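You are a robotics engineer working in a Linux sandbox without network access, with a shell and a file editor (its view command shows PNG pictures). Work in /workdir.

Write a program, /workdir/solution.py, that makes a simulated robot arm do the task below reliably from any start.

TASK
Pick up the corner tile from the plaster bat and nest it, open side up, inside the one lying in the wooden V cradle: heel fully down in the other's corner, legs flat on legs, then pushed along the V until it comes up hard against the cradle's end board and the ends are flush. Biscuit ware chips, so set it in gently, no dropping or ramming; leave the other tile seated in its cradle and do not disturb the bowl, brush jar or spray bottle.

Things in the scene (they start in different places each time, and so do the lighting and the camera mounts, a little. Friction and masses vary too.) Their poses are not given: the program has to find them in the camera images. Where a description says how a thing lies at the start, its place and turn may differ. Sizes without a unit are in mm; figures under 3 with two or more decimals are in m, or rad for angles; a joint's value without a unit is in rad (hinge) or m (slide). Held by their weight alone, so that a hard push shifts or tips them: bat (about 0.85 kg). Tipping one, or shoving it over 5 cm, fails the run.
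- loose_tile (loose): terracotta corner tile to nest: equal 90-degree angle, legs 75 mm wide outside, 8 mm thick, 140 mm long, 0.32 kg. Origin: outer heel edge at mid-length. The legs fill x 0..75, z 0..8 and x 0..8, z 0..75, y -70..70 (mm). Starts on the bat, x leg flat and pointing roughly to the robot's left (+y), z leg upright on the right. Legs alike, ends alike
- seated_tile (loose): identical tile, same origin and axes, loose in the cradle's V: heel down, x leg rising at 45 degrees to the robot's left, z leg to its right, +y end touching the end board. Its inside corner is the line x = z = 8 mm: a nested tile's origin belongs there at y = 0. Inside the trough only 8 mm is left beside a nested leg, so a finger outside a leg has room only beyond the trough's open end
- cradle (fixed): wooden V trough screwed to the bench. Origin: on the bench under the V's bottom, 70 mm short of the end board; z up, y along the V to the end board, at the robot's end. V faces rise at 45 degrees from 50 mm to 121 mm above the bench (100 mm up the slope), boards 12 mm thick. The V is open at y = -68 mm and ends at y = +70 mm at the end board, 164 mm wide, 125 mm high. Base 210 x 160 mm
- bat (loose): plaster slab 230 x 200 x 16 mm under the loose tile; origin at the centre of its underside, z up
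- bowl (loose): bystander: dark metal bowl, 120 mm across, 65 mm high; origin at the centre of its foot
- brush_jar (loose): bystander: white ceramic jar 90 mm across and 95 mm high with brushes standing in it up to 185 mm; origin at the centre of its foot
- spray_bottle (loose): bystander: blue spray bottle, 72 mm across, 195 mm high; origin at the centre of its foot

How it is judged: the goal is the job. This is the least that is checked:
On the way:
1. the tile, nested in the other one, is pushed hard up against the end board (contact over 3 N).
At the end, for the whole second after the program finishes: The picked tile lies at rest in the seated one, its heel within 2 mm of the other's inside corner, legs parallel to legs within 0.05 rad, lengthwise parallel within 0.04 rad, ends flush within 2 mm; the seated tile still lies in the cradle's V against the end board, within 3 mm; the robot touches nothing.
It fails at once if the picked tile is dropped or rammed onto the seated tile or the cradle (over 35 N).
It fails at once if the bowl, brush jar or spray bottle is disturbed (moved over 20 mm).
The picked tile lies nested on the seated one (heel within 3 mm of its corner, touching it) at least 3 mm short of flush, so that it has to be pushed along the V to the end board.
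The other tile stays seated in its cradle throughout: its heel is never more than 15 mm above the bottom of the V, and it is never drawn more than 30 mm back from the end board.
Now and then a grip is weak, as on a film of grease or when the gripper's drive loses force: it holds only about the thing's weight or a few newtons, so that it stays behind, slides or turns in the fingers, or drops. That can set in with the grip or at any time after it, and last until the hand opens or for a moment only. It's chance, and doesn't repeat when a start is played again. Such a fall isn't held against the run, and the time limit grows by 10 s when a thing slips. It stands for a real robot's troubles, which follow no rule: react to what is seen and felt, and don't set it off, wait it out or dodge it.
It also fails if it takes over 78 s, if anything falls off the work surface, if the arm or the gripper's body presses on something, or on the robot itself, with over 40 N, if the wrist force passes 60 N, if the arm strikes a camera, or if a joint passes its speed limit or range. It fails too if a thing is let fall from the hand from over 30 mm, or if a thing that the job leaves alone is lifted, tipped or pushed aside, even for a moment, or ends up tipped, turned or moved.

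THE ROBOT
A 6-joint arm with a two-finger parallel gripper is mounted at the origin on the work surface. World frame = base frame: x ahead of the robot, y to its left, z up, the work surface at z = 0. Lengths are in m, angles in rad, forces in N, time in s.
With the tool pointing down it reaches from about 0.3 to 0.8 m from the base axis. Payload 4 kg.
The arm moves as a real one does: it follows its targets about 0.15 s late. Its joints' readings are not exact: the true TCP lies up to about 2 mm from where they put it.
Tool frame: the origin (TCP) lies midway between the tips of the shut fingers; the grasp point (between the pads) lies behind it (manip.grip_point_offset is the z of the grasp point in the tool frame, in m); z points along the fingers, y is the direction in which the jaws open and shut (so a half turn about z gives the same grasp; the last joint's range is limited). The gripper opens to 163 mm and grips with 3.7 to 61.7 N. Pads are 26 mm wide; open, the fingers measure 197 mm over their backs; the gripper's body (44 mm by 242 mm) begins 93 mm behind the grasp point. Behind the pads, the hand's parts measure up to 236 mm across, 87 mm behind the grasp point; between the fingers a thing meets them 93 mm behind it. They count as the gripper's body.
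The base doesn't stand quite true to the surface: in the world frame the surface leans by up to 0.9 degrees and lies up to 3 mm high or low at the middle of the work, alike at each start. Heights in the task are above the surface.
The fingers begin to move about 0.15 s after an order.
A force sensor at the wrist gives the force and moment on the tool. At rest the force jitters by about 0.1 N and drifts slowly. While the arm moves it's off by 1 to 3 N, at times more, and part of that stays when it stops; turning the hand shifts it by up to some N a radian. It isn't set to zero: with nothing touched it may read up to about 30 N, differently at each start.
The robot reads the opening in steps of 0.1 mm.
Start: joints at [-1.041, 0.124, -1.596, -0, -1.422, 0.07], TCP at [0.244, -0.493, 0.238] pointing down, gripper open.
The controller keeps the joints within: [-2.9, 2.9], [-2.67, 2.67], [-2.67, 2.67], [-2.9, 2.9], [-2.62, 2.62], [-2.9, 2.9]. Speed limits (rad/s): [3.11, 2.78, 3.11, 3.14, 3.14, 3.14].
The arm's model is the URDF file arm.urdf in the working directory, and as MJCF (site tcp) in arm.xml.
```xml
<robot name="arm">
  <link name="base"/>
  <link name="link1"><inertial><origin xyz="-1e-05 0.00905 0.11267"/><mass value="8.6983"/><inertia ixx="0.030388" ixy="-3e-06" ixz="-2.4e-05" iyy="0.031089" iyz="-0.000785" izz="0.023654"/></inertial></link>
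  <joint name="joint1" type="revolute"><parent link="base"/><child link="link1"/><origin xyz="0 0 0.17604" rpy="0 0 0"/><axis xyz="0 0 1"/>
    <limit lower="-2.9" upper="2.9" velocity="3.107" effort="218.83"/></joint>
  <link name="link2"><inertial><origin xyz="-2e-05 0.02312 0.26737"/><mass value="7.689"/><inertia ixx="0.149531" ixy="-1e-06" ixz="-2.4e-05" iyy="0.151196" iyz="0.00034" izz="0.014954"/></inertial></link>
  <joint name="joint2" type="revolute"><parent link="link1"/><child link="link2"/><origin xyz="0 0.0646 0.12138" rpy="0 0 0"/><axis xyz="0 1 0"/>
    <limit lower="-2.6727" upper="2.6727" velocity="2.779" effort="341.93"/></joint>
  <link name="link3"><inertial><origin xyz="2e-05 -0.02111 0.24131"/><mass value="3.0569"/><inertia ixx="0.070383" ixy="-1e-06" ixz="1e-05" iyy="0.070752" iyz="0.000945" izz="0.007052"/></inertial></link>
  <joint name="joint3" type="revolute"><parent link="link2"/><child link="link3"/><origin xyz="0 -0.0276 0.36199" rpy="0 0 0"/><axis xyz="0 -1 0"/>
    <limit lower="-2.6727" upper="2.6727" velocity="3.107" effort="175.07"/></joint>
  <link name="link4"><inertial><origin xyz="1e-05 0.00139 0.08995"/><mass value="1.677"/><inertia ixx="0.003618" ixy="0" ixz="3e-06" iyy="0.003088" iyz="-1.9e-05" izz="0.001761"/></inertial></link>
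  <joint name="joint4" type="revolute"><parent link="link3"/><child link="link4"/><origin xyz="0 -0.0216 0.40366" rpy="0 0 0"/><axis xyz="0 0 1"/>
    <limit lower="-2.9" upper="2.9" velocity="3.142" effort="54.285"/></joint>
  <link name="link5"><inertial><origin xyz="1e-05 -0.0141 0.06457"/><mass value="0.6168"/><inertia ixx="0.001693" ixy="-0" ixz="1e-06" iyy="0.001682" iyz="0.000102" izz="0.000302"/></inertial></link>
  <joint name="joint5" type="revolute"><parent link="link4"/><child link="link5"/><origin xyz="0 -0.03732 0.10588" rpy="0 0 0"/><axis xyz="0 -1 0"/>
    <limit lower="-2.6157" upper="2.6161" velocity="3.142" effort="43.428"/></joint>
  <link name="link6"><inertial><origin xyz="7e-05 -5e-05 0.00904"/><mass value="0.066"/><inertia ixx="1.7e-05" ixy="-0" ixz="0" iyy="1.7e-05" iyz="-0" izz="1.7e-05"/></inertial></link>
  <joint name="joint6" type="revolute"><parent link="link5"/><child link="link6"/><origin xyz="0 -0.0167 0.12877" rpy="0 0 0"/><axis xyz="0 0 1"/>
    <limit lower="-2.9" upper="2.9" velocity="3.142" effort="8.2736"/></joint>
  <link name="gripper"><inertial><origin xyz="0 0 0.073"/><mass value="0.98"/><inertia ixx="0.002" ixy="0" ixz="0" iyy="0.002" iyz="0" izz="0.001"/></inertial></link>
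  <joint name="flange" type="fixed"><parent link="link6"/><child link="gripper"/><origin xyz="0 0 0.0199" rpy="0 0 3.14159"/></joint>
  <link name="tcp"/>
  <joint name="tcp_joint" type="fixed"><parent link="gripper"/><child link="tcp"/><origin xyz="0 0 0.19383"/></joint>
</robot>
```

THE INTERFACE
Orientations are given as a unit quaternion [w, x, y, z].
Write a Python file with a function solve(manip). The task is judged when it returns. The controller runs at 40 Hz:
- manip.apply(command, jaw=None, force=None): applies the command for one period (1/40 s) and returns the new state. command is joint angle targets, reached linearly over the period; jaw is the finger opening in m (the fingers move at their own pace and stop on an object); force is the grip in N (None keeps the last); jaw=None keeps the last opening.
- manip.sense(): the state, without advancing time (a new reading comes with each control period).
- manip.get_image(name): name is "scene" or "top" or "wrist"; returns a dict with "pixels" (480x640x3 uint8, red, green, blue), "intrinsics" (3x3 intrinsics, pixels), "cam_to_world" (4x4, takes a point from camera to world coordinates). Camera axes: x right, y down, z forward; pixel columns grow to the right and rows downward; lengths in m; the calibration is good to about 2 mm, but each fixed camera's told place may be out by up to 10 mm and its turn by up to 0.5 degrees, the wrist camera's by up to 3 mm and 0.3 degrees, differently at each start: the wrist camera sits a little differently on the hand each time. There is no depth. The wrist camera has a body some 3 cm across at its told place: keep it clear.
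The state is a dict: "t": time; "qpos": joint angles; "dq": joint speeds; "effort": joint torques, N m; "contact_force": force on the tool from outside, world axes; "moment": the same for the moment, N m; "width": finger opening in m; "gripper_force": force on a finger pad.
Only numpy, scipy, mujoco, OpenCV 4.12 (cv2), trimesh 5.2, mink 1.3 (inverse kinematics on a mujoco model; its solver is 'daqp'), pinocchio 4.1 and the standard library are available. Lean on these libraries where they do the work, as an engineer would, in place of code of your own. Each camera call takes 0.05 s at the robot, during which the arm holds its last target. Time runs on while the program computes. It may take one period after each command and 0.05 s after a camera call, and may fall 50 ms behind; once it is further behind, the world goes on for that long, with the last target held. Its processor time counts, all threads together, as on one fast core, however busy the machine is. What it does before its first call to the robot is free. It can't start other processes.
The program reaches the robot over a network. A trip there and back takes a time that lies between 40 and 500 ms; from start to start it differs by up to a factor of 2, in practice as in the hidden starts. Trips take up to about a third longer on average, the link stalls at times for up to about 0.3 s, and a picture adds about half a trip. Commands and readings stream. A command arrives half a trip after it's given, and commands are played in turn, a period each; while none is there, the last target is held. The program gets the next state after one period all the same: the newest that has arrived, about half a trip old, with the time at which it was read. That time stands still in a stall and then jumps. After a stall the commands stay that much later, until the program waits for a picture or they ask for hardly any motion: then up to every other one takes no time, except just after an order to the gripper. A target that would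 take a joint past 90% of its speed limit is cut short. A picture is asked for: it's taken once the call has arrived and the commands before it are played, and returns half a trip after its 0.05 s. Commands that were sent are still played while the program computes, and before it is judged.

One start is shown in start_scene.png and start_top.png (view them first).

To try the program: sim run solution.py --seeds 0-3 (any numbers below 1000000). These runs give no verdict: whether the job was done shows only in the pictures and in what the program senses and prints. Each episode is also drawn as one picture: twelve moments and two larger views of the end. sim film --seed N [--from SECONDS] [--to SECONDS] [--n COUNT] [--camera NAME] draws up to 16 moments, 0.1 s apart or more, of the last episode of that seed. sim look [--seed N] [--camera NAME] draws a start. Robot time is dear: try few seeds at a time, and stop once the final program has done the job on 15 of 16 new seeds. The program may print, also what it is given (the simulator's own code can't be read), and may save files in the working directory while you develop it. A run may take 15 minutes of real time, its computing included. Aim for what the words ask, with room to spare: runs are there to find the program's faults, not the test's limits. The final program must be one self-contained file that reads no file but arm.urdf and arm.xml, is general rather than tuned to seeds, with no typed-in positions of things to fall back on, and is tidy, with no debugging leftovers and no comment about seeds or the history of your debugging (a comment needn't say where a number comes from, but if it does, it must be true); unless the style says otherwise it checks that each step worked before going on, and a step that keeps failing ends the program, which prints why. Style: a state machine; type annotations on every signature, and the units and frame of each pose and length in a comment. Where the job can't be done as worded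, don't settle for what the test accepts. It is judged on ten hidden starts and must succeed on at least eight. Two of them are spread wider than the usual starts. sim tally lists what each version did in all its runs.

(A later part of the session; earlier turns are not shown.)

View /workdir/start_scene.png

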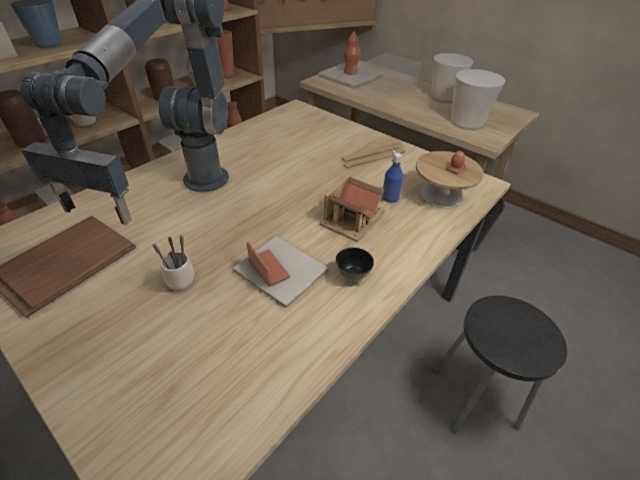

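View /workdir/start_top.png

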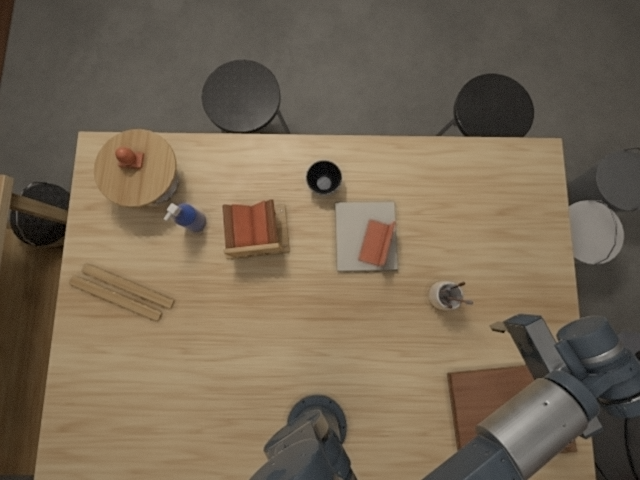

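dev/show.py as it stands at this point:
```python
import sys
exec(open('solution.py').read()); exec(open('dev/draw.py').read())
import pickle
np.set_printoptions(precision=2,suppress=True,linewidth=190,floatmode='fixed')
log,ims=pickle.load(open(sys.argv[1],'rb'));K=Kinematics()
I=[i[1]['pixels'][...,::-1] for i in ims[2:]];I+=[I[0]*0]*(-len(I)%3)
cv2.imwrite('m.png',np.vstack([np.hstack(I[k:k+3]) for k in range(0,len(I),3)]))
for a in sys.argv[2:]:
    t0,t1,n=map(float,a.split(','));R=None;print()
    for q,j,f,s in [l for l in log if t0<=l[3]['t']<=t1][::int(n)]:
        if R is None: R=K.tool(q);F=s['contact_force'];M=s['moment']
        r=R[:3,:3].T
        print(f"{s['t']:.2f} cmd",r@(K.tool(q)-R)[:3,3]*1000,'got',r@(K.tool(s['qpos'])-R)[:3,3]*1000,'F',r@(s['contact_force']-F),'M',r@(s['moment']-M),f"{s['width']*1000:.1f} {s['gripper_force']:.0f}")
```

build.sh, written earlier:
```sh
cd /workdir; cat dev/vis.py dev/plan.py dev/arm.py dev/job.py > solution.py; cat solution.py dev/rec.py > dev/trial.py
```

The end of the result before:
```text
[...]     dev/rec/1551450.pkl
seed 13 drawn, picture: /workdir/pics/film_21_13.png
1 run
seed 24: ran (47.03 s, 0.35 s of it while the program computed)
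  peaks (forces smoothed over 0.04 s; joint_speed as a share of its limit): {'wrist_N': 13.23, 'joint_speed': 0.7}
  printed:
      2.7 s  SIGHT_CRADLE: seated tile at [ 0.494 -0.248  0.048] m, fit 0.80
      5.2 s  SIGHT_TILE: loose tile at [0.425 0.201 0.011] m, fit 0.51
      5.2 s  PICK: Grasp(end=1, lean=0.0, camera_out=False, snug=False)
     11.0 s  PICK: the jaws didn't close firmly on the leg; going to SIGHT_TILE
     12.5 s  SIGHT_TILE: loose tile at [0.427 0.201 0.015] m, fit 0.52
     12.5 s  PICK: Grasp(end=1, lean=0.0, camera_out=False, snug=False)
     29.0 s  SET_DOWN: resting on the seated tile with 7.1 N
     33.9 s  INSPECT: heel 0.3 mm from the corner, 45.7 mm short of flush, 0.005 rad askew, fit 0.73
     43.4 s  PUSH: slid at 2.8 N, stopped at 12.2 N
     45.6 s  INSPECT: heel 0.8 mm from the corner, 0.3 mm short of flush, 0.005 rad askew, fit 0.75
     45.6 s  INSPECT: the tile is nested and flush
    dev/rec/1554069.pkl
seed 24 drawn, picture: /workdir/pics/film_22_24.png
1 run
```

```bash
cd /workdir; python dev/show.py dev/rec/1522092.pkl 27.2,31,6 | cut -c1-6,50-; python dev/show.py dev/rec/1554069.pkl 6.6,10.4,6 | cut -c1-6,50-;  python dev/show.py dev/rec/1548872.pkl 7,9,4 | cut -c1-6,50-;  python dev/show.py dev/rec/1548872.pkl
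```

View /workdir/m.png

```text

27.21 ] F [0.00 0.00 0.00] M [0.00 0.00 0.00] 44.0 0
27.36 ] F [ 0.21  0.09 -0.03] M [0.00 0.00 0.00] 44.0 0
27.45 ] F [ 0.19  0.32 -0.08] M [ 0.01 -0.00  0.00] 44.0 0
27.66 ] F [ 0.11  0.37 -0.19] M [ 0.00 -0.00 -0.00] 44.0 0
27.81 ] F [0.23 0.43 0.25] M [-0.00  0.01 -0.00] 44.0 0
27.95 ] F [0.19 0.49 0.16] M [-0.00  0.01 -0.01] 44.0 0
28.10 ] F [0.33 0.46 0.15] M [-0.00  0.01 -0.00] 44.0 0
28.21 ] F [0.16 0.41 0.11] M [-0.01  0.00 -0.00] 44.0 0
28.41 ] F [0.22 0.48 0.18] M [-0.01  0.01  0.00] 14.6 0
28.56  [ 0.26  1.48 -0.95] M [-0.05 -0.04 -0.03] 8.0 15
28.71  [-0.07  0.36 -1.61] M [ 0.29 -0.04  0.03] 7.9 26
28.86  [-0.12  0.39 -1.66] M [ 0.30 -0.05  0.03] 7.9 27
28.99  [-0.15  0.35 -1.59] M [ 0.30 -0.05  0.03] 7.9 27
29.16  [-0.06  0.31 -1.69] M [ 0.30 -0.04  0.03] 7.9 27
29.31  [-0.15  0.38 -1.68] M [ 0.30 -0.04  0.03] 7.9 27
29.45  [-0.10  0.43 -1.68] M [ 0.30 -0.05  0.03] 7.9 27
29.57  [-0.05  0.37 -1.54] M [ 0.30 -0.04  0.03] 7.9 27
29.76  [-0.15  0.40 -1.69] M [ 0.30 -0.05  0.03] 7.9 27
29.91  [ 0.25  0.65 -0.64] M [ 0.05  0.05 -0.00] 8.0 5
30.03  [ 0.28  0.75 -0.52] M [0.03 0.05 0.00] 8.0 5
30.19  [ 0.37  0.71 -0.47] M [0.03 0.06 0.01] 8.0 5
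30.37  [ 0.29  0.28 -0.23] M [ 0.00  0.04 -0.00] 8.2 1
30.51  [0.21 0.45 0.05] M [-0.00  0.01  0.00] 10.8 0
30.66  [ 0.37  0.45 -0.07] M [ 0.00  0.01 -0.00] 14.5 0
30.81  [0.34 0.43 0.00] M [-0.01  0.01 -0.00] 18.1 0
30.91 ] F [ 0.32  0.51 -0.03] M [-0.00  0.01  0.01] 20.5 0

6.61 c F [0.00 0.00 0.00] M [0.00 0.00 0.00] 44.0 0
6.76 c F [-0.90  0.16 -0.51] M [0.00 0.01 0.00] 44.0 0
6.90 c F [-0.43  0.48 -0.33] M [ 0.00  0.02 -0.00] 44.0 0
6.92 c F [-0.44  0.43 -0.44] M [-0.00  0.01  0.00] 44.0 0
7.22 c F [-0.47  0.40 -0.60] M [0.01 0.02 0.00] 44.0 0
7.37 c F [-0.52  0.35 -0.46] M [0.00 0.01 0.01] 44.0 0
7.51 c F [-0.59  0.26 -0.44] M [0.00 0.01 0.00] 44.0 0
7.67 c F [-0.56  0.25 -0.45] M [ 0.00  0.02 -0.00] 22.7 0
7.80 c F [-1.63 -0.37 -0.10] M [ 0.01 -0.16 -0.03] 7.9 15
7.96 c F [-1.41 -0.11 -0.43] M [-0.05 -0.10  0.06] 7.9 10
8.10 c F [-1.40 -0.12 -0.34] M [-0.04 -0.09  0.04] 7.9 9
8.26 c F [-1.44 -0.10 -0.49] M [-0.04 -0.10  0.05] 7.9 9
8.41 c F [-1.36 -0.13 -0.39] M [-0.04 -0.08  0.05] 7.9 9
8.54 c F [-1.43 -0.14 -0.42] M [-0.04 -0.08  0.04] 7.9 9
8.70 c F [-1.39 -0.20 -0.42] M [-0.04 -0.09  0.05] 7.9 9
8.87 c F [-1.30 -0.16 -0.46] M [-0.04 -0.08  0.05] 7.9 9
9.01 c F [-1.37 -0.18 -0.37] M [-0.04 -0.09  0.04] 7.9 9
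9.13 c F [-1.38 -0.17 -0.41] M [-0.04 -0.09  0.04] 7.9 9
9.29 c F [-1.05 -0.43 -0.11] M [ 0.01 -0.04  0.03] 8.0 5
9.46 c F [-1.09 -0.35 -0.17] M [ 0.02 -0.05  0.03] 8.0 5
9.61 c F [-1.11 -0.37 -0.10] M [ 0.02 -0.03  0.03] 8.0 5
9.75 c F [-0.94 -0.02 -0.36] M [0.00 0.01 0.01] 10.0 0
9.92 c F [-0.95 -0.08 -0.34] M [0.00 0.01 0.02] 13.8 0
10.06 ] F [-1.05 -0.04 -0.39] M [0.01 0.01 0.01] 17.2 0
10.22 .11] F [-0.97  0.02 -0.40] M [0.01 0.02 0.01] 21.0 0
10.32   0.12] F [-0.98  0.01 -0.41] M [0.01 0.01 0.01] 22.0 0

7.02 c12] F [0.00 0.00 0.00] M [0.00 0.00 0.00] 44.0 0
7.12 c F [-0.50  0.49  0.65] M [-0.01  0.02 -0.01] 44.0 0
7.18 c F [-0.31  0.36  0.01] M [-0.01  0.03 -0.01] 44.0 0
7.32 c F [-0.29  0.22 -0.66] M [-0.02  0.03 -0.00] 44.0 0
7.41 c F [-0.40  0.01 -0.35] M [-0.02  0.02  0.00] 44.0 0
7.52 c F [-0.70  0.01 -0.26] M [-0.01  0.02 -0.00] 44.0 0
7.62 c F [-0.51  0.06 -0.40] M [-0.01  0.03 -0.00] 44.0 0
7.72 c F [-0.62  0.08 -0.23] M [-0.02  0.02  0.00] 44.0 0
7.80 c F [-0.37  0.01 -0.05] M [-0.01  0.02 -0.00] 44.0 0
7.92 c F [-0.43  0.02 -0.03] M [-0.01  0.03 -0.01] 33.2 0
8.02 c F [-0.41  0.05 -0.04] M [-0.01  0.02  0.00] 14.6 0
8.12 c F [-1.03  0.17 -0.74] M [-0.13 -0.10  0.01] 7.9 15
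8.22 c F [-0.75  0.29 -0.57] M [-0.18 -0.07 -0.00] 7.8 55
8.32 c01] F [-0.69  0.23 -0.41] M [-0.18 -0.06 -0.01] 7.8 55
8.41 c02] F [-0.78  0.30 -0.58] M [-0.17 -0.05 -0.00] 7.8 55
8.51 c 0.03] F [-0.67  0.28 -0.53] M [-0.17 -0.05  0.00] 7.8 55
8.60 c-0.21] F [-0.32  0.74  4.05] M [-0.15  0.28 -0.01] 7.8 55
8.72 c-5.40] F [-1.44 -0.76  4.33] M [-0.04  0.14  0.00] 7.8 55
8.82 c1 -15.95] F [-0.85 -0.00  3.18] M [-0.08  0.18 -0.00] 7.8 55
8.92 c8 -24.34] F [-0.58  0.16  2.33] M [-0.10  0.20 -0.00] 7.8 55
```

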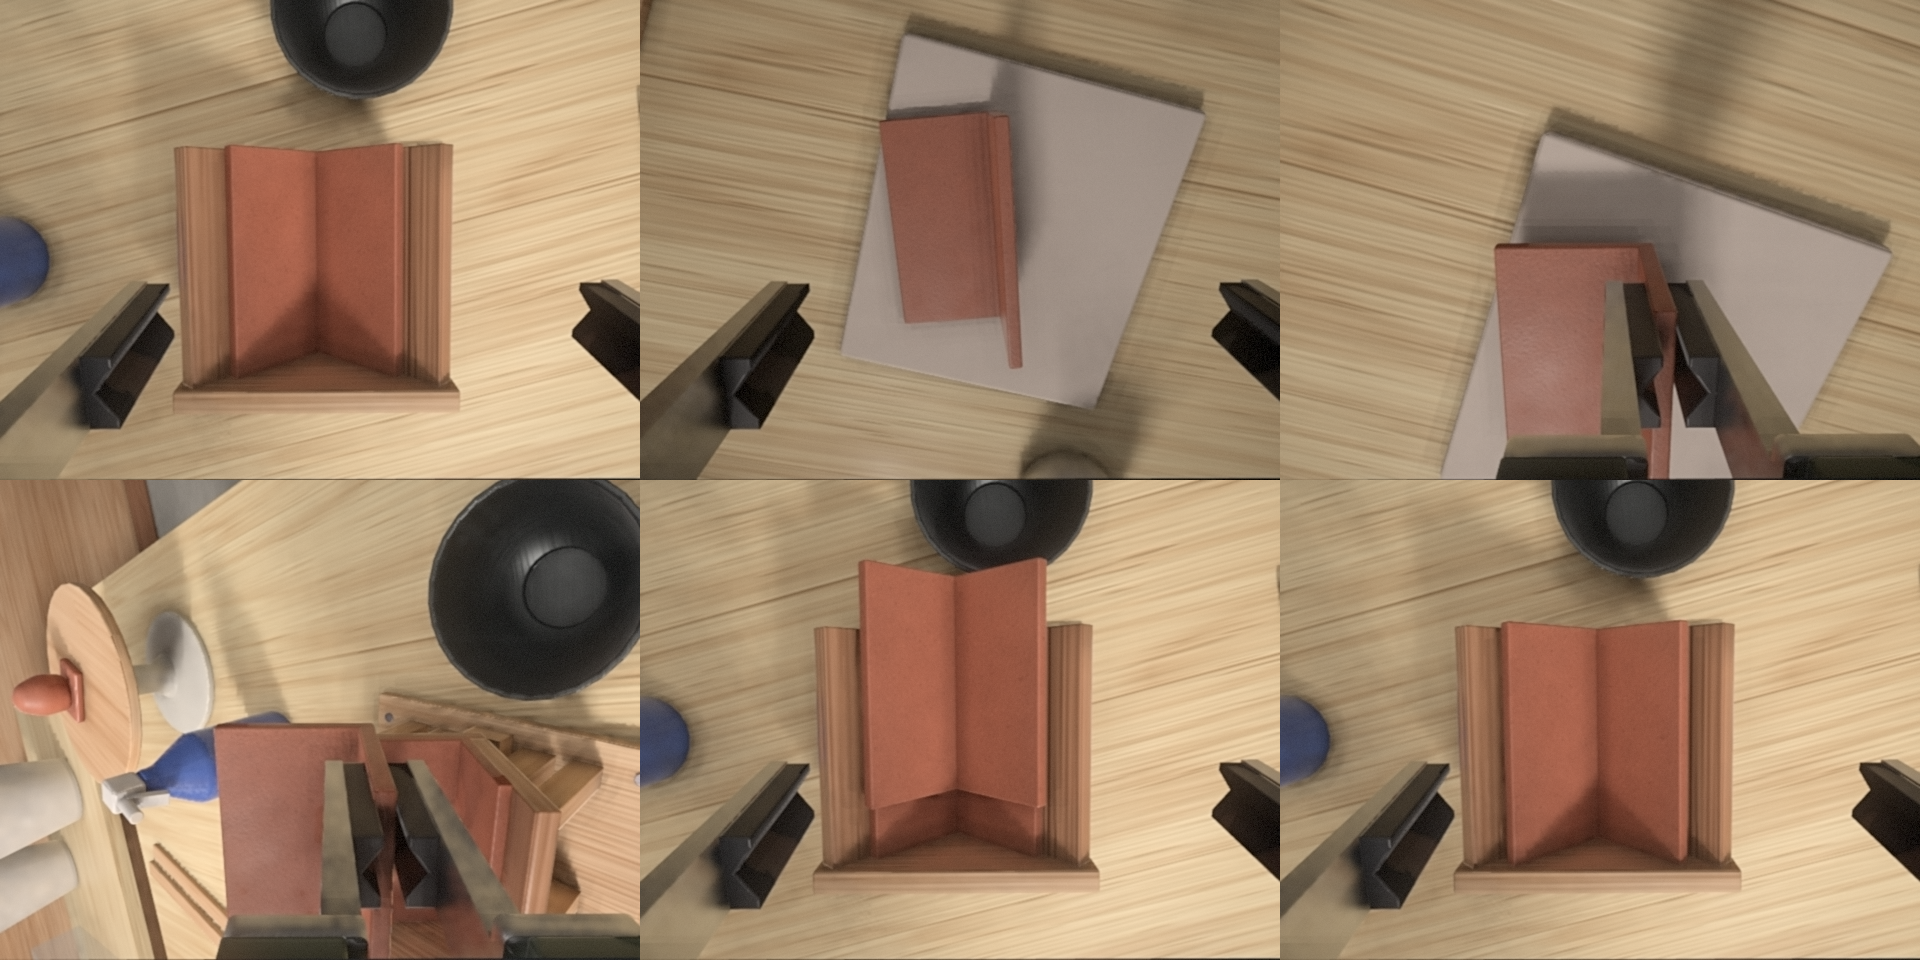

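```bash
cd /workdir && ls . dev && sh dev/build.sh && wc -l solution.py && sim tally | tail -40
```

```bash
cd /workdir && cat dev/job.py && cat dev/rec.py
```

```text
.:
arm.urdf
arm.xml
dev
m.png
m0.png
m1.png
m2.png
pics
solution.py
start_scene.png
start_top.png

dev:
arm.py
base.py
bench.py
build.sh
c.py
draw.py
fake.py
forced.py
job.py
layouts.pkl
looks
p0.pkl
p1_17992136976.pkl
p1_17992136978.pkl
plan.py
probe0.py
probe1.py
rec
rec.py
show.py
t1.py
t2.py
t3.py
trial.py
vis.py
1138 solution.py
version 1, dev/probe0.py: 1 runs, on seeds 0; peak wrist force 0 N, highest fall 0 mm, largest shift of a thing to be left alone 0 mm
version 2, dev/probe1.py: 2 runs, on seeds 1-2; peak wrist force 2 N, highest fall 0 mm, largest shift of a thing to be left alone 0 mm
version 3, dev/trial.py: 1 runs, on seeds 2; peak wrist force 21 N, highest fall 0 mm, largest shift of a thing to be left alone 0 mm
version 4, dev/trial.py: 4 runs, on seeds 35-38; peak wrist force 19 N, highest fall 0 mm, largest shift of a thing to be left alone 0 mm
version 5, dev/trial.py: 4 runs, on seeds 15,25,27,34; peak wrist force 20 N, highest fall 0 mm, largest shift of a thing to be left alone 0 mm
version 6, dev/trial.py: 3 runs, on seeds 3-4,6; peak wrist force 18 N, highest fall 56 mm, largest shift of a thing to be left alone 0 mm
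version 7, dev/trial.py: 4 runs, on seeds 4-5,7-8; peak wrist force 13 N, highest fall 8 mm, largest shift of a thing to be left alone 0 mm
version 8, dev/trial.py: 2 runs, on seeds 4,13; peak wrist force 13 N, highest fall 0 mm, largest shift of a thing to be left alone 0 mm
version 9, dev/forced.py: 1 runs, on seeds 24; peak wrist force 13 N, highest fall 0 mm, largest shift of a thing to be left alone 0 mm
The program as it stands hasn't run.
```

```text


# ---------------------------------------------------------------- the job

HOVER = 0.095  # m above the nest: the carried tile clears the cradle
TEST_LIFT = 0.025  # m
NESTING_GRASPS = [Grasp(end, lean, out, snug) for end in (-1, 1) for out in (True, False)
                  for lean, snug in ((-0.3, False), (0.0, False), (0.0, True), (0.2, False), (0.4, False))]
FETCHING_GRASPS = [Grasp(end, lean, out) for end in (-1, 1) for out in (True, False)
                   for lean in (-1.0, -0.5, 0.0, 0.4)]
PUSHES = ((0.2, 0.0), (0.45, 0.0), (0.2, np.pi / 2), (0.2, -np.pi / 2))  # lean and twist, rad
MAX_SETBACKS = 3  # per state
NO_GRASP = "no grasp on the tile is in reach and clear of its surroundings"


class State(enum.Enum):
    SURVEY = enum.auto()  # find everything roughly in the top camera
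    SIGHT_CRADLE = enum.auto()  # measure the seated tile with the wrist camera
    SIGHT_TILE = enum.auto()  # measure the loose tile with the wrist camera
    PICK = enum.auto()  # pinch it, lift it a little and measure how it is held
    CARRY = enum.auto()  # bring it over the cradle and measure that again
    SET_DOWN = enum.auto()  # lower it and feel for both legs of the seated tile
    RELEASE = enum.auto()
    INSPECT = enum.auto()  # is it nested, and is it flush?
    PUSH = enum.auto()  # slide it against the end board
    LAY_BACK = enum.auto()  # lay a badly held tile flat on the bat
    FIND = enum.auto()  # look for a fallen tile
    DONE = enum.auto()


class Job:
    """The state machine. Each state has a method of its name, which returns the next state."""

    def __init__(self, manip: Any) -> None:
        self.arm = Arm(manip)
        self.state = State.SURVEY
        self.setbacks: Counter[State] = Counter()
        # World poses, set by the survey and kept up to date.
        self.tile: Pose = np.eye(4)
        self.seated: Pose = np.eye(4)
        self.bat: Pose = np.eye(4)
        self.cradle_view: Pose = np.eye(4)  # of the tool, for every picture of the cradle
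        self.bystanders = np.zeros((0, 4))  # rows of x, y, radius, height: m, world
        self.held: Pose = np.eye(4)  # the tile in the tool frame
        self.grasp = NESTING_GRASPS[0]
        self.nesting = True  # False if the grasp only serves to fetch the tile back to the bat
        self.spare = 0.0  # m: extra gap to start feeling from, after an early contact
        self.pushed = False

    def run(self) -> None:
        try:
            while self.state is not State.DONE:
                self.state = getattr(self, self.state.name.lower())()
        except StepFailed as why:
            self.say(f"giving up: {why}")

    def say(self, text: str) -> None:
        print(f"{self.arm.state['t']:5.1f} s  {self.state.name}: {text}")

    def setback(self, why: str, then: State) -> State:
        """Note that the present state didn't work out, and give up if that keeps happening."""
        self.setbacks[self.state] += 1
        if self.setbacks[self.state] > MAX_SETBACKS:
            raise StepFailed(f"{why}, again and again")
        self.say(f"{why}; going to {then.name}")
        return then

    # ------------------------------------------------------------ planning

    @property
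    def nest(self) -> Pose:
        """World pose to set the tile down in, as it is held now."""
        return nest_for(self.seated, inv(self.held), self.grasp.snug and not self.spare)

    def gap_for(self, points: Array, solids: Sequence[Solid]) -> Callable[[Pose], float]:
        """Clearance (m), by the tool's world pose, of points (m, tool frame) from cradle, solids and the rest."""
        solids = [*cradle_hull(self.seated), *solids]

        def gap(tool: Pose) -> float:
            world = mapped(tool, points)
            return min(gap_to_cylinders(world, self.bystanders), gap_to_solids(world, solids), world[:, 2].min())
        return gap

    def travel_empty(self, tool: Pose, width: float) -> None:
        """Swing to a world pose while the jaws go to `width` (m)."""
        points = np.vstack([hand_points(width), hand_points(self.arm.jaw)])
        self.arm.jaw = width
        self.arm.travel(tool, self.gap_for(points, tile_solids(self.tile)))

    def travel_laden(self, tool: Pose, pace: float = 1.0) -> None:
        """Swing to a world pose with the tile."""
        points = np.vstack([hand_points(THICK), mapped(self.held, EDGE_POINTS[::4])])
        self.arm.travel(tool, self.gap_for(points, []), pace)

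    def room(self, points: Array) -> float:
        """Clearance (m) of world points (m) from the bystanders.

        The bowl counts as further off than it is: the hand passes over it, and heights are surer than places.
        """
        above = np.maximum(points[:, 2] - self.bystanders[:, 3].min(), 0)
        low = self.bystanders[:, 3] == self.bystanders[:, 3].min()
        return min(gap_to_cylinders(points, self.bystanders[~low]),
                   gap_to_cylinders(points + np.outer(above, (0, 0, 1.5)), self.bystanders[low]) + 0.015)

    def vantage(self, attitude: Pose, aim: Array, distance: float) -> Pose:
        """World pose of the tool, in the given attitude, that shows a world point (m) from about `distance` (m)."""
        gap = self.gap_for(hand_points(WIDE), tile_solids(self.tile))
        distance += 0.04 * self.setbacks[self.state]
        options = []
        for further, aside in itertools.product((0.0, 0.04, 0.08, 0.14), (0.0, 0.035, -0.035, 0.07)):
            camera = attitude @ self.arm.mount
            camera[:3, 3] = aim - camera[:3, :3] @ (0, -aside, distance + further)
            tool = camera @ inv(self.arm.mount)
            if self.arm.kin.reach(tool) is not None:
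                if gap(tool) > 0.03:
                    return tool
                options.append(tool)
        if not options:
            raise StepFailed("no viewpoint is in reach")
        return max(options, key=gap)

    def merit(self, tile: Pose, grasp: Grasp, nesting: bool) -> float:
        """Clearance (m) of a grasp on a tile (world pose), less a little for leaning and turning."""
        hand, pick = hand_points(AJAR), tile @ grasp.tool
        tools = [pick, pick @ pose((0, 0, -0.05)), raised(pick, TEST_LIFT)]
        points = np.vstack([mapped(tool, hand) for tool in tools])
        solids = [*cradle_solids(self.seated), *tile_solids(self.seated), cradle_hull(self.seated)[1]]
        gap = min(points[:, 2].min() - BAT_TOP, gap_to_solids(points, solids))
        if gap < 0.003 or pick[2, 2] > -0.3:
            return -np.inf
        if nesting:
            nest = nest_for(self.seated, grasp.tool, grasp.snug)
            tools += [raised(nest @ grasp.tool, height) for height in (0, HOVER)]
            points = np.vstack([points, mapped(tools[-2], hand), mapped(tools[-1], hand), mapped(nest, EDGE_POINTS)])
        joints = [self.arm.kin.reach(tool) for tool in tools]
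        if any(solution is None for solution in joints):
            return -np.inf
        turning = np.abs(joints[-1] - joints[0]).max() + 0.5 * np.abs(joints[0] - self.arm.joints).max()
        cost = 0.015 * abs(grasp.lean) + 0.003 * turning + 0.001 * grasp.snug
        return min(self.room(points), 3 * gap, 0.04) - cost

    def choose_grasp(self) -> bool:
        """Set the best grasp, on either leg: one that nests the tile, or else one that fetches it to the bat."""
        for grasps, nesting, least in ((NESTING_GRASPS, True, -0.015), (FETCHING_GRASPS, False, -0.02)):
            options = [(self.merit(tile, grasp, nesting), tile, grasp)
                       for tile in (self.tile, self.tile @ SWAP_LEGS) for grasp in grasps]
            merit, tile, grasp = max(options, key=lambda option: option[0])
            if merit > least:
                self.tile, self.grasp, self.nesting = tile, grasp, nesting
                return True
        return False

    def spot_on_bat(self, tools_for: Callable[[Pose], list[Pose]]) -> Pose:
        """World pose of the tile lying in the middle of the bat, turned to suit the tool poses (world) it needs."""
        gap = self.gap_for(hand_points(AJAR), [])

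        def merit(flat: Pose) -> float:
            tools = tools_for(flat)
            joints = [self.arm.kin.reach(tool) for tool in (*tools, raised(tools[0], 0.015))]
            if any(solution is None for solution in joints) or np.ptp(joints, axis=0).max() > 1.6:
                return -np.inf
            return min(*map(gap, tools), 0.03) - 0.006 * np.abs(joints[0] - self.arm.joints).max()

        middle = pose(self.bat[:3, 3] + (-TILE_CENTRE[0], 0, BAT_TOP))
        return max(spun(middle, np.arange(0, 2 * np.pi, np.pi / 8)), key=merit)

    def measure_hold(self) -> bool:
        """Update how the tile sits in the hand from a picture; False if it isn't seen there."""
        view = self.arm.look()
        if not self.arm.holding:
            return False
        tool = view.camera @ inv(self.arm.mount)  # world, like the fits
        fits = [refine(view, tool @ self.held, GRIPPED, reaches=reaches) for reaches in ((), (14, 8, 4))]
        # A tile that slips mostly turns about the pads and slides down between them.
        down = -tool[2, :3] * (1, 0, 1)
        evidence = view.evidence(4, tile_solids(self.seated))
        slips = [hinged(tool @ pose(slide * down), PAD, (0, turn, 0)) @ self.held
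                 for turn in np.arange(-1.6, 1.61, 0.08) for slide in (0, 0.01, 0.02)]
        slips.sort(key=lambda tile: -evidence[view.outline(tile_solids(tile), 4) > 0].sum())
        for guess in slips[:3]:
            quality, tile = refine(view, guess, FREE, reaches=(20, 14, 8, 4))
            if abs(mapped(inv(tile) @ tool, PAD)[0] - THICK / 2) < 0.008:
                fits.append((quality - 0.08, tile))
        quality, tile = max(fits, key=lambda fit: fit[0])
        if quality > RECOGNISED:
            self.held = inv(tool) @ tile
        return quality > RECOGNISED

    def has_slipped(self, turn: float) -> bool:
        """Whether the tile has turned by more than `turn` (rad) from the planned grasp, slid, or parted the jaws."""
        slip = inv(self.grasp.tool) @ inv(self.held)
        return not self.arm.pinching or norm(turn_of(slip)) > turn or norm(mapped(slip, PAD) - PAD) > 0.008

    def let_go(self) -> None:
        """Ease the grip, open slowly and draw the fingers off the leg."""
        arm = self.arm
        arm.grip = 5.0
        arm.hold(0.3)
        arm.move_jaws(arm.state["width"] + 0.014, 0.025)
        arm.grip = GRIP
        arm.glide(arm.target @ pose((0, 0, -0.045)), 0.08)
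        arm.glide(raised(arm.target, 0.03), 0.08)

    # ------------------------------------------------------------ states

    def survey(self) -> State:
        top = View(self.arm.manip.get_image("top"))
        tiles = survey_tiles(top)
        if tiles is None:
            return self.setback("the top camera doesn't show two tiles", State.SURVEY)
        self.tile, self.seated = tiles
        self.bat, self.bystanders = survey_others(top, *tiles)
        return State.SIGHT_CRADLE

    def sight_cradle(self) -> State:
        aim = mapped(self.seated, TILE_CENTRE + (0, -0.015, 0))  # m, world
        self.cradle_view = self.vantage(pusher_for(self.seated), aim, 0.3)
        self.travel_empty(self.cradle_view, WIDE)
        view = self.arm.look()
        guess = search(view, view.evidence(4), spun(self.seated, np.arange(-0.2, 0.21, 0.05)), 0.04)[0][1]
        quality, seated = refine(view, guess, LEVEL, cradle_solids(guess))
        if quality < RECOGNISED:
            return self.setback("the seated tile isn't recognised", State.SIGHT_CRADLE)
        shift = (seated - self.seated)[:2, 3]  # m, world: the top camera's error, much the same all over
        self.bystanders[:, :2] += shift
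        self.tile[:2, 3] += shift
        self.bat[:2, 3] += shift
        self.seated = seated
        self.say(f"seated tile at {seated[:3, 3].round(3)} m, fit {quality:.2f}")
        return State.SIGHT_TILE

    def sight_tile(self) -> State:
        if not self.choose_grasp():
            return self.setback(NO_GRASP, State.FIND)
        self.travel_empty(self.vantage(self.tile @ self.grasp.tool, mapped(self.tile, TILE_CENTRE), 0.3), WIDE)
        view = self.arm.look()
        evidence = view.evidence(4, tile_solids(self.seated))
        guess = search(view, evidence, spun(self.tile, np.arange(-0.25, 0.26, 0.05)), 0.04)[0][1]
        level = np.abs(guess[2, :3]).max() > 0.9995
        quality, tile = refine(view, guess, LEVEL if level else FREE, cradle_solids(self.seated))
        if quality < RECOGNISED:
            return self.setback("the loose tile isn't where it was thought to be", State.FIND)
        if not self.setbacks:
            self.bat[2, 3] = tile[2, 3] - BAT_TOP
        self.tile = tile
        self.say(f"loose tile at {tile[:3, 3].round(3)} m, fit {quality:.2f}")
        return State.PICK

    def pick(self) -> State:
        arm = self.arm
        if not self.choose_grasp():
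            return self.setback(NO_GRASP, State.FIND)
        self.say(f"{self.grasp}")
        pick = self.tile @ self.grasp.tool  # world
        self.travel_empty(pick @ pose((0, 0, -0.05)), AJAR)
        arm.glide(pick, 0.06)
        arm.settle()
        arm.jaw, arm.grip = 0.0, 15.0
        arm.wait_for(lambda: arm.state["width"] < 1.2 * THICK, 1.5)
        arm.grip = GRIP
        if not (arm.wait_for(lambda: arm.state["gripper_force"] > 0.7 * GRIP, 1.2) and arm.pinching):
            self.let_go()
            return self.setback("the jaws didn't close firmly on the leg", State.SIGHT_TILE)
        arm.glide(raised(pick, TEST_LIFT), 0.05)
        self.held = inv(self.grasp.tool)
        if not self.measure_hold() or self.has_slipped(0.06):
            arm.grip = 8.0  # N: a tile that sits askew gives way when it meets its support
            if arm.holding:
                arm.glide(pick, 0.03)
            self.let_go()
            return self.setback("the tile didn't come up with the hand", State.SIGHT_TILE)
        return State.CARRY if self.nesting else State.LAY_BACK

    def carry(self) -> State:
        self.travel_laden(raised(self.nest @ inv(self.held), HOVER))
        seen = self.measure_hold()
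        if not self.arm.holding:
            return self.setback("the tile fell from the hand", State.FIND)
        if not seen or self.has_slipped(0.1):
            return self.setback("the tile slipped in the fingers", State.LAY_BACK)
        return State.SET_DOWN

    def set_down(self) -> State:
        arm = self.arm
        nest = self.nest  # world, like the other poses and directions here
        x_axis, z_axis = nest[:3, 0], nest[:3, 2]
        # The pinched leg is midway between the pads; where it seems to be tells the camera's sideways error.
        error = mapped(inv(self.held), PAD)[0] - THICK / 2  # m, along the held tile's x
        shift = error * (np.sign(self.held[1, 0]) * self.cradle_view[:3, 1] - x_axis)  # m, world
        near = pose(shift) @ nest @ pose((0.009 + self.spare, 0, 0.005 + self.spare)) @ inv(self.held)
        free = arm.load()

        def trouble() -> bool:
            return not arm.pinching or norm((arm.load(3) - free)[:3]) > 6

        arm.glide(near, 0.055, trouble)
        arm.settle()
        if trouble():
            if arm.pinching and norm(arm.position - near[:3, 3]) < 0.005:
                self.spare += 0.003
            arm.glide(raised(near, HOVER - 0.01), 0.07)
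            return self.setback("the tile slipped or met something on the way down", State.CARRY)
        rest = arm.load()
        felt = arm.creep(-z_axis, 0.012 + self.spare, 0.0007, 1.8, rest)
        touch = pose((arm.position - arm.target[:3, 3]) @ z_axis * z_axis) @ arm.target
        for clear in (0.001, 0.0022) if felt else ():  # m off the first leg while feeling for the second
            # A joint that reverses sticks for some millimetres: back well off, then come down again.
            arm.glide(pose(0.008 * z_axis) @ touch, 0.02)
            arm.wait_for(lambda: (arm.position - touch[:3, 3]) @ z_axis > 0.004, 1.0)
            arm.glide(pose(clear * z_axis - 0.0025 * x_axis) @ touch, 0.009)
            felt = arm.creep(-x_axis, 0.013 + self.spare, 0.0008, 1.8, rest)
            if (arm.load(4) - rest)[:3] @ (x_axis - z_axis) > 0 or not felt:
                break
        self.say(f"resting on the seated tile with {norm((arm.load(4) - rest)[:3]):.1f} N" if felt
                 else "the tile gave way in the fingers")
        self.tile = nest
        return State.RELEASE

    def release(self) -> State:
        self.let_go()
        self.pushed = False
        return State.INSPECT

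    def inspect(self) -> State:
        self.travel_empty(self.cradle_view, WIDE)
        quality, tile = find_nested(self.arm.look(), self.seated)
        lift, overhang, skew = misfit(self.seated, tile)  # m, m, rad
        self.say(f"heel {1000 * lift:.1f} mm from the corner, {1000 * overhang:.1f} mm short of flush, "
                 f"{skew:.3f} rad askew, fit {quality:.2f}")
        if quality < RECOGNISED or lift > 0.004 or skew > 0.04:
            return self.setback("the tile isn't nested", State.FIND)
        self.tile = self.seated @ pose((THICK, -overhang, THICK))
        if not self.pushed:
            return State.PUSH
        if overhang > 0.0012 or lift > 0.0022:
            return self.setback("the tile isn't fully home", State.PUSH)
        self.say("the tile is nested and flush")
        return State.DONE

    def push(self) -> State:
        arm = self.arm
        along = self.seated[:3, 1]  # world, towards the end board; the tool poses here are world poses
        overhang = -(inv(self.seated) @ self.tile)[1, 3]  # m

        def merit(lean: float, twist: float) -> float:
            tools = [raised(pose(ahead * along) @ pusher_for(self.tile, lean, twist), height) for ahead, height in
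                     ((-0.012, 0.07), (-0.012, 0), (overhang / 2, 0), (overhang, 0), (overhang, 0.07))]
            if any(arm.kin.reach(tool) is None for tool in tools):
                return -np.inf
            room = self.room(np.vstack([mapped(tool, hand_points(0)) for tool in tools]))
            return min(room, 0.03) - 0.015 * lean - 0.003 * abs(twist)

        touch = pusher_for(self.tile, *max(PUSHES, key=lambda way: merit(*way)))
        start = pose(-0.012 * along) @ touch
        self.travel_empty(raised(start, 0.07), 0.0)
        arm.wait_for(lambda: arm.state["width"] < 0.003, 1.0)
        arm.glide(start, 0.07)
        arm.settle()
        rest = arm.load()
        arm.glide(pose((overhang - 0.005) * along) @ touch, 0.025, lambda: (rest - arm.load(3))[:3] @ along > 12)
        arm.settle()
        sliding = min((rest - arm.load())[:3] @ along, 6)  # N
        self.pushed = arm.creep(along, 0.014, 0.0011, max(sliding + 6, 8), rest)
        force = (rest - arm.load(4))[:3] @ along
        arm.glide(pose(-0.014 * along) @ arm.target, 0.03)
        arm.glide(raised(arm.target, 0.07), 0.1)
        self.tile = pose(overhang * along) @ self.tile
        if not self.pushed:
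            return self.setback("the end board wasn't felt", State.INSPECT)
        self.say(f"slid at {sliding:.1f} N, stopped at {force:.1f} N")
        return State.INSPECT

    def lay_back(self) -> State:
        arm = self.arm
        # The tile may be dangling: move slowly, with room for it to swing, and look again over the bat.
        swings = [hinged(np.eye(4), PAD, (0, turn, 0)) @ self.held for turn in (-1.0, -0.5, 0, 0.5, 1.0)]
        points = np.vstack([hand_points(AJAR), *(mapped(swing, EDGE_POINTS[::8]) for swing in swings)])
        upright = Grasp(self.grasp.end, 0.0, self.grasp.camera_out).tool  # tile frame
        flat = self.spot_on_bat(lambda spot: [raised(spot @ upright, height) for height in (0.13, 0)])  # world
        arm.travel(raised(flat @ upright, 0.13), self.gap_for(points, []), pace=0.6)
        if not self.measure_hold():
            self.held = inv(hinged(upright, PAD, (0, -1.0 if self.grasp.camera_out else 1.0, 0)))
        if not arm.holding:
            return self.setback("the tile fell from the hand", State.FIND)
        flat = self.spot_on_bat(lambda spot: [laying(spot, self.held, share) for share in (0, 0.5, 1)])
        self.travel_laden(raised(laying(flat, self.held, 0), 0.015), pace=0.7)
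        arm.glide(laying(flat, self.held, 0), 0.03)
        arm.grip = 9.0  # N: the tile can turn and give in the fingers
        for share in np.linspace(0, 1, 2 * RATE):
            arm.send_tool(laying(flat, self.held, eased(share)))
        self.let_go()
        self.tile = flat
        return State.SIGHT_TILE

    def find(self) -> State:
        arm = self.arm
        aim = (self.bat[:3, 3] + self.seated[:3, 3]) / 2  # m, world
        aim[:2] += ((0.03, 0), (0.1, 0.1), (0.1, -0.1), (-0.08, 0))[self.setbacks[self.state]]
        self.travel_empty(self.vantage(pose(rotvec=(np.pi, 0, 0)), aim, 0.5), arm.jaw)
        arm.move_jaws(WIDE, 1.0)
        view = arm.look()
        quality, tile = find_anywhere(view, self.seated)
        nested_quality, nested = find_nested(view, self.seated)
        lift, _, skew = misfit(self.seated, tile if quality > nested_quality else nested)
        if max(quality, nested_quality) > RECOGNISED and lift < 0.007 and skew < 0.06:
            return State.INSPECT
        if quality < RECOGNISED:
            return self.setback("the tile isn't to be seen", State.FIND)
        self.tile = tile
        self.say(f"the tile lies at {tile[:3, 3].round(3)} m, fit {quality:.2f}")
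        return State.SIGHT_TILE


def solve(manip: Any) -> None:
    """Do the job, printing what each step found and, if it can't be finished, why."""
    Job(manip).run()


import pickle, time, os
np.set_printoptions(precision=3, suppress=True, linewidth=170)
FAULT = open('dev/fault.txt').read().split() if os.path.exists('dev/fault.txt') else None
class Rec:
    def __init__(s, m): s.m=m; s.log=[]; s.ims=[]; s.job=None; s.n=0; s.over=False
    def sense(s): return s.m.sense()
    def apply(s, q, jaw=None, force=None):
        spoof=None
        if FAULT and not s.over and jaw<0.004 and (s.n or s.job.state.name==FAULT[0]):
            s.n+=1; t=s.n/40-float(FAULT[1])
            if 0<=t<float(FAULT[2]):
                if FAULT[3]=='weak': spoof=force; force=3.7
                else: jaw=0.016
        elif s.n: s.over=True
        st=s.m.apply(q,jaw=jaw,force=force); s.log.append((q,jaw,force,st))
        if spoof and st['gripper_force']>2: st=dict(st,gripper_force=spoof)
        return st
    def get_image(s,n):
        im=s.m.get_image(n); s.ims.append((n,im,s.m.sense())); return im
def solve(manip):
    r=Rec(manip)
    try: r.job=Job(r); r.job.run()
    finally:
        f=f'dev/rec/{int(time.time()*100)%10**7}.pkl'; pickle.dump((r.log,r.ims),open(f,'wb')); print(f)
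```

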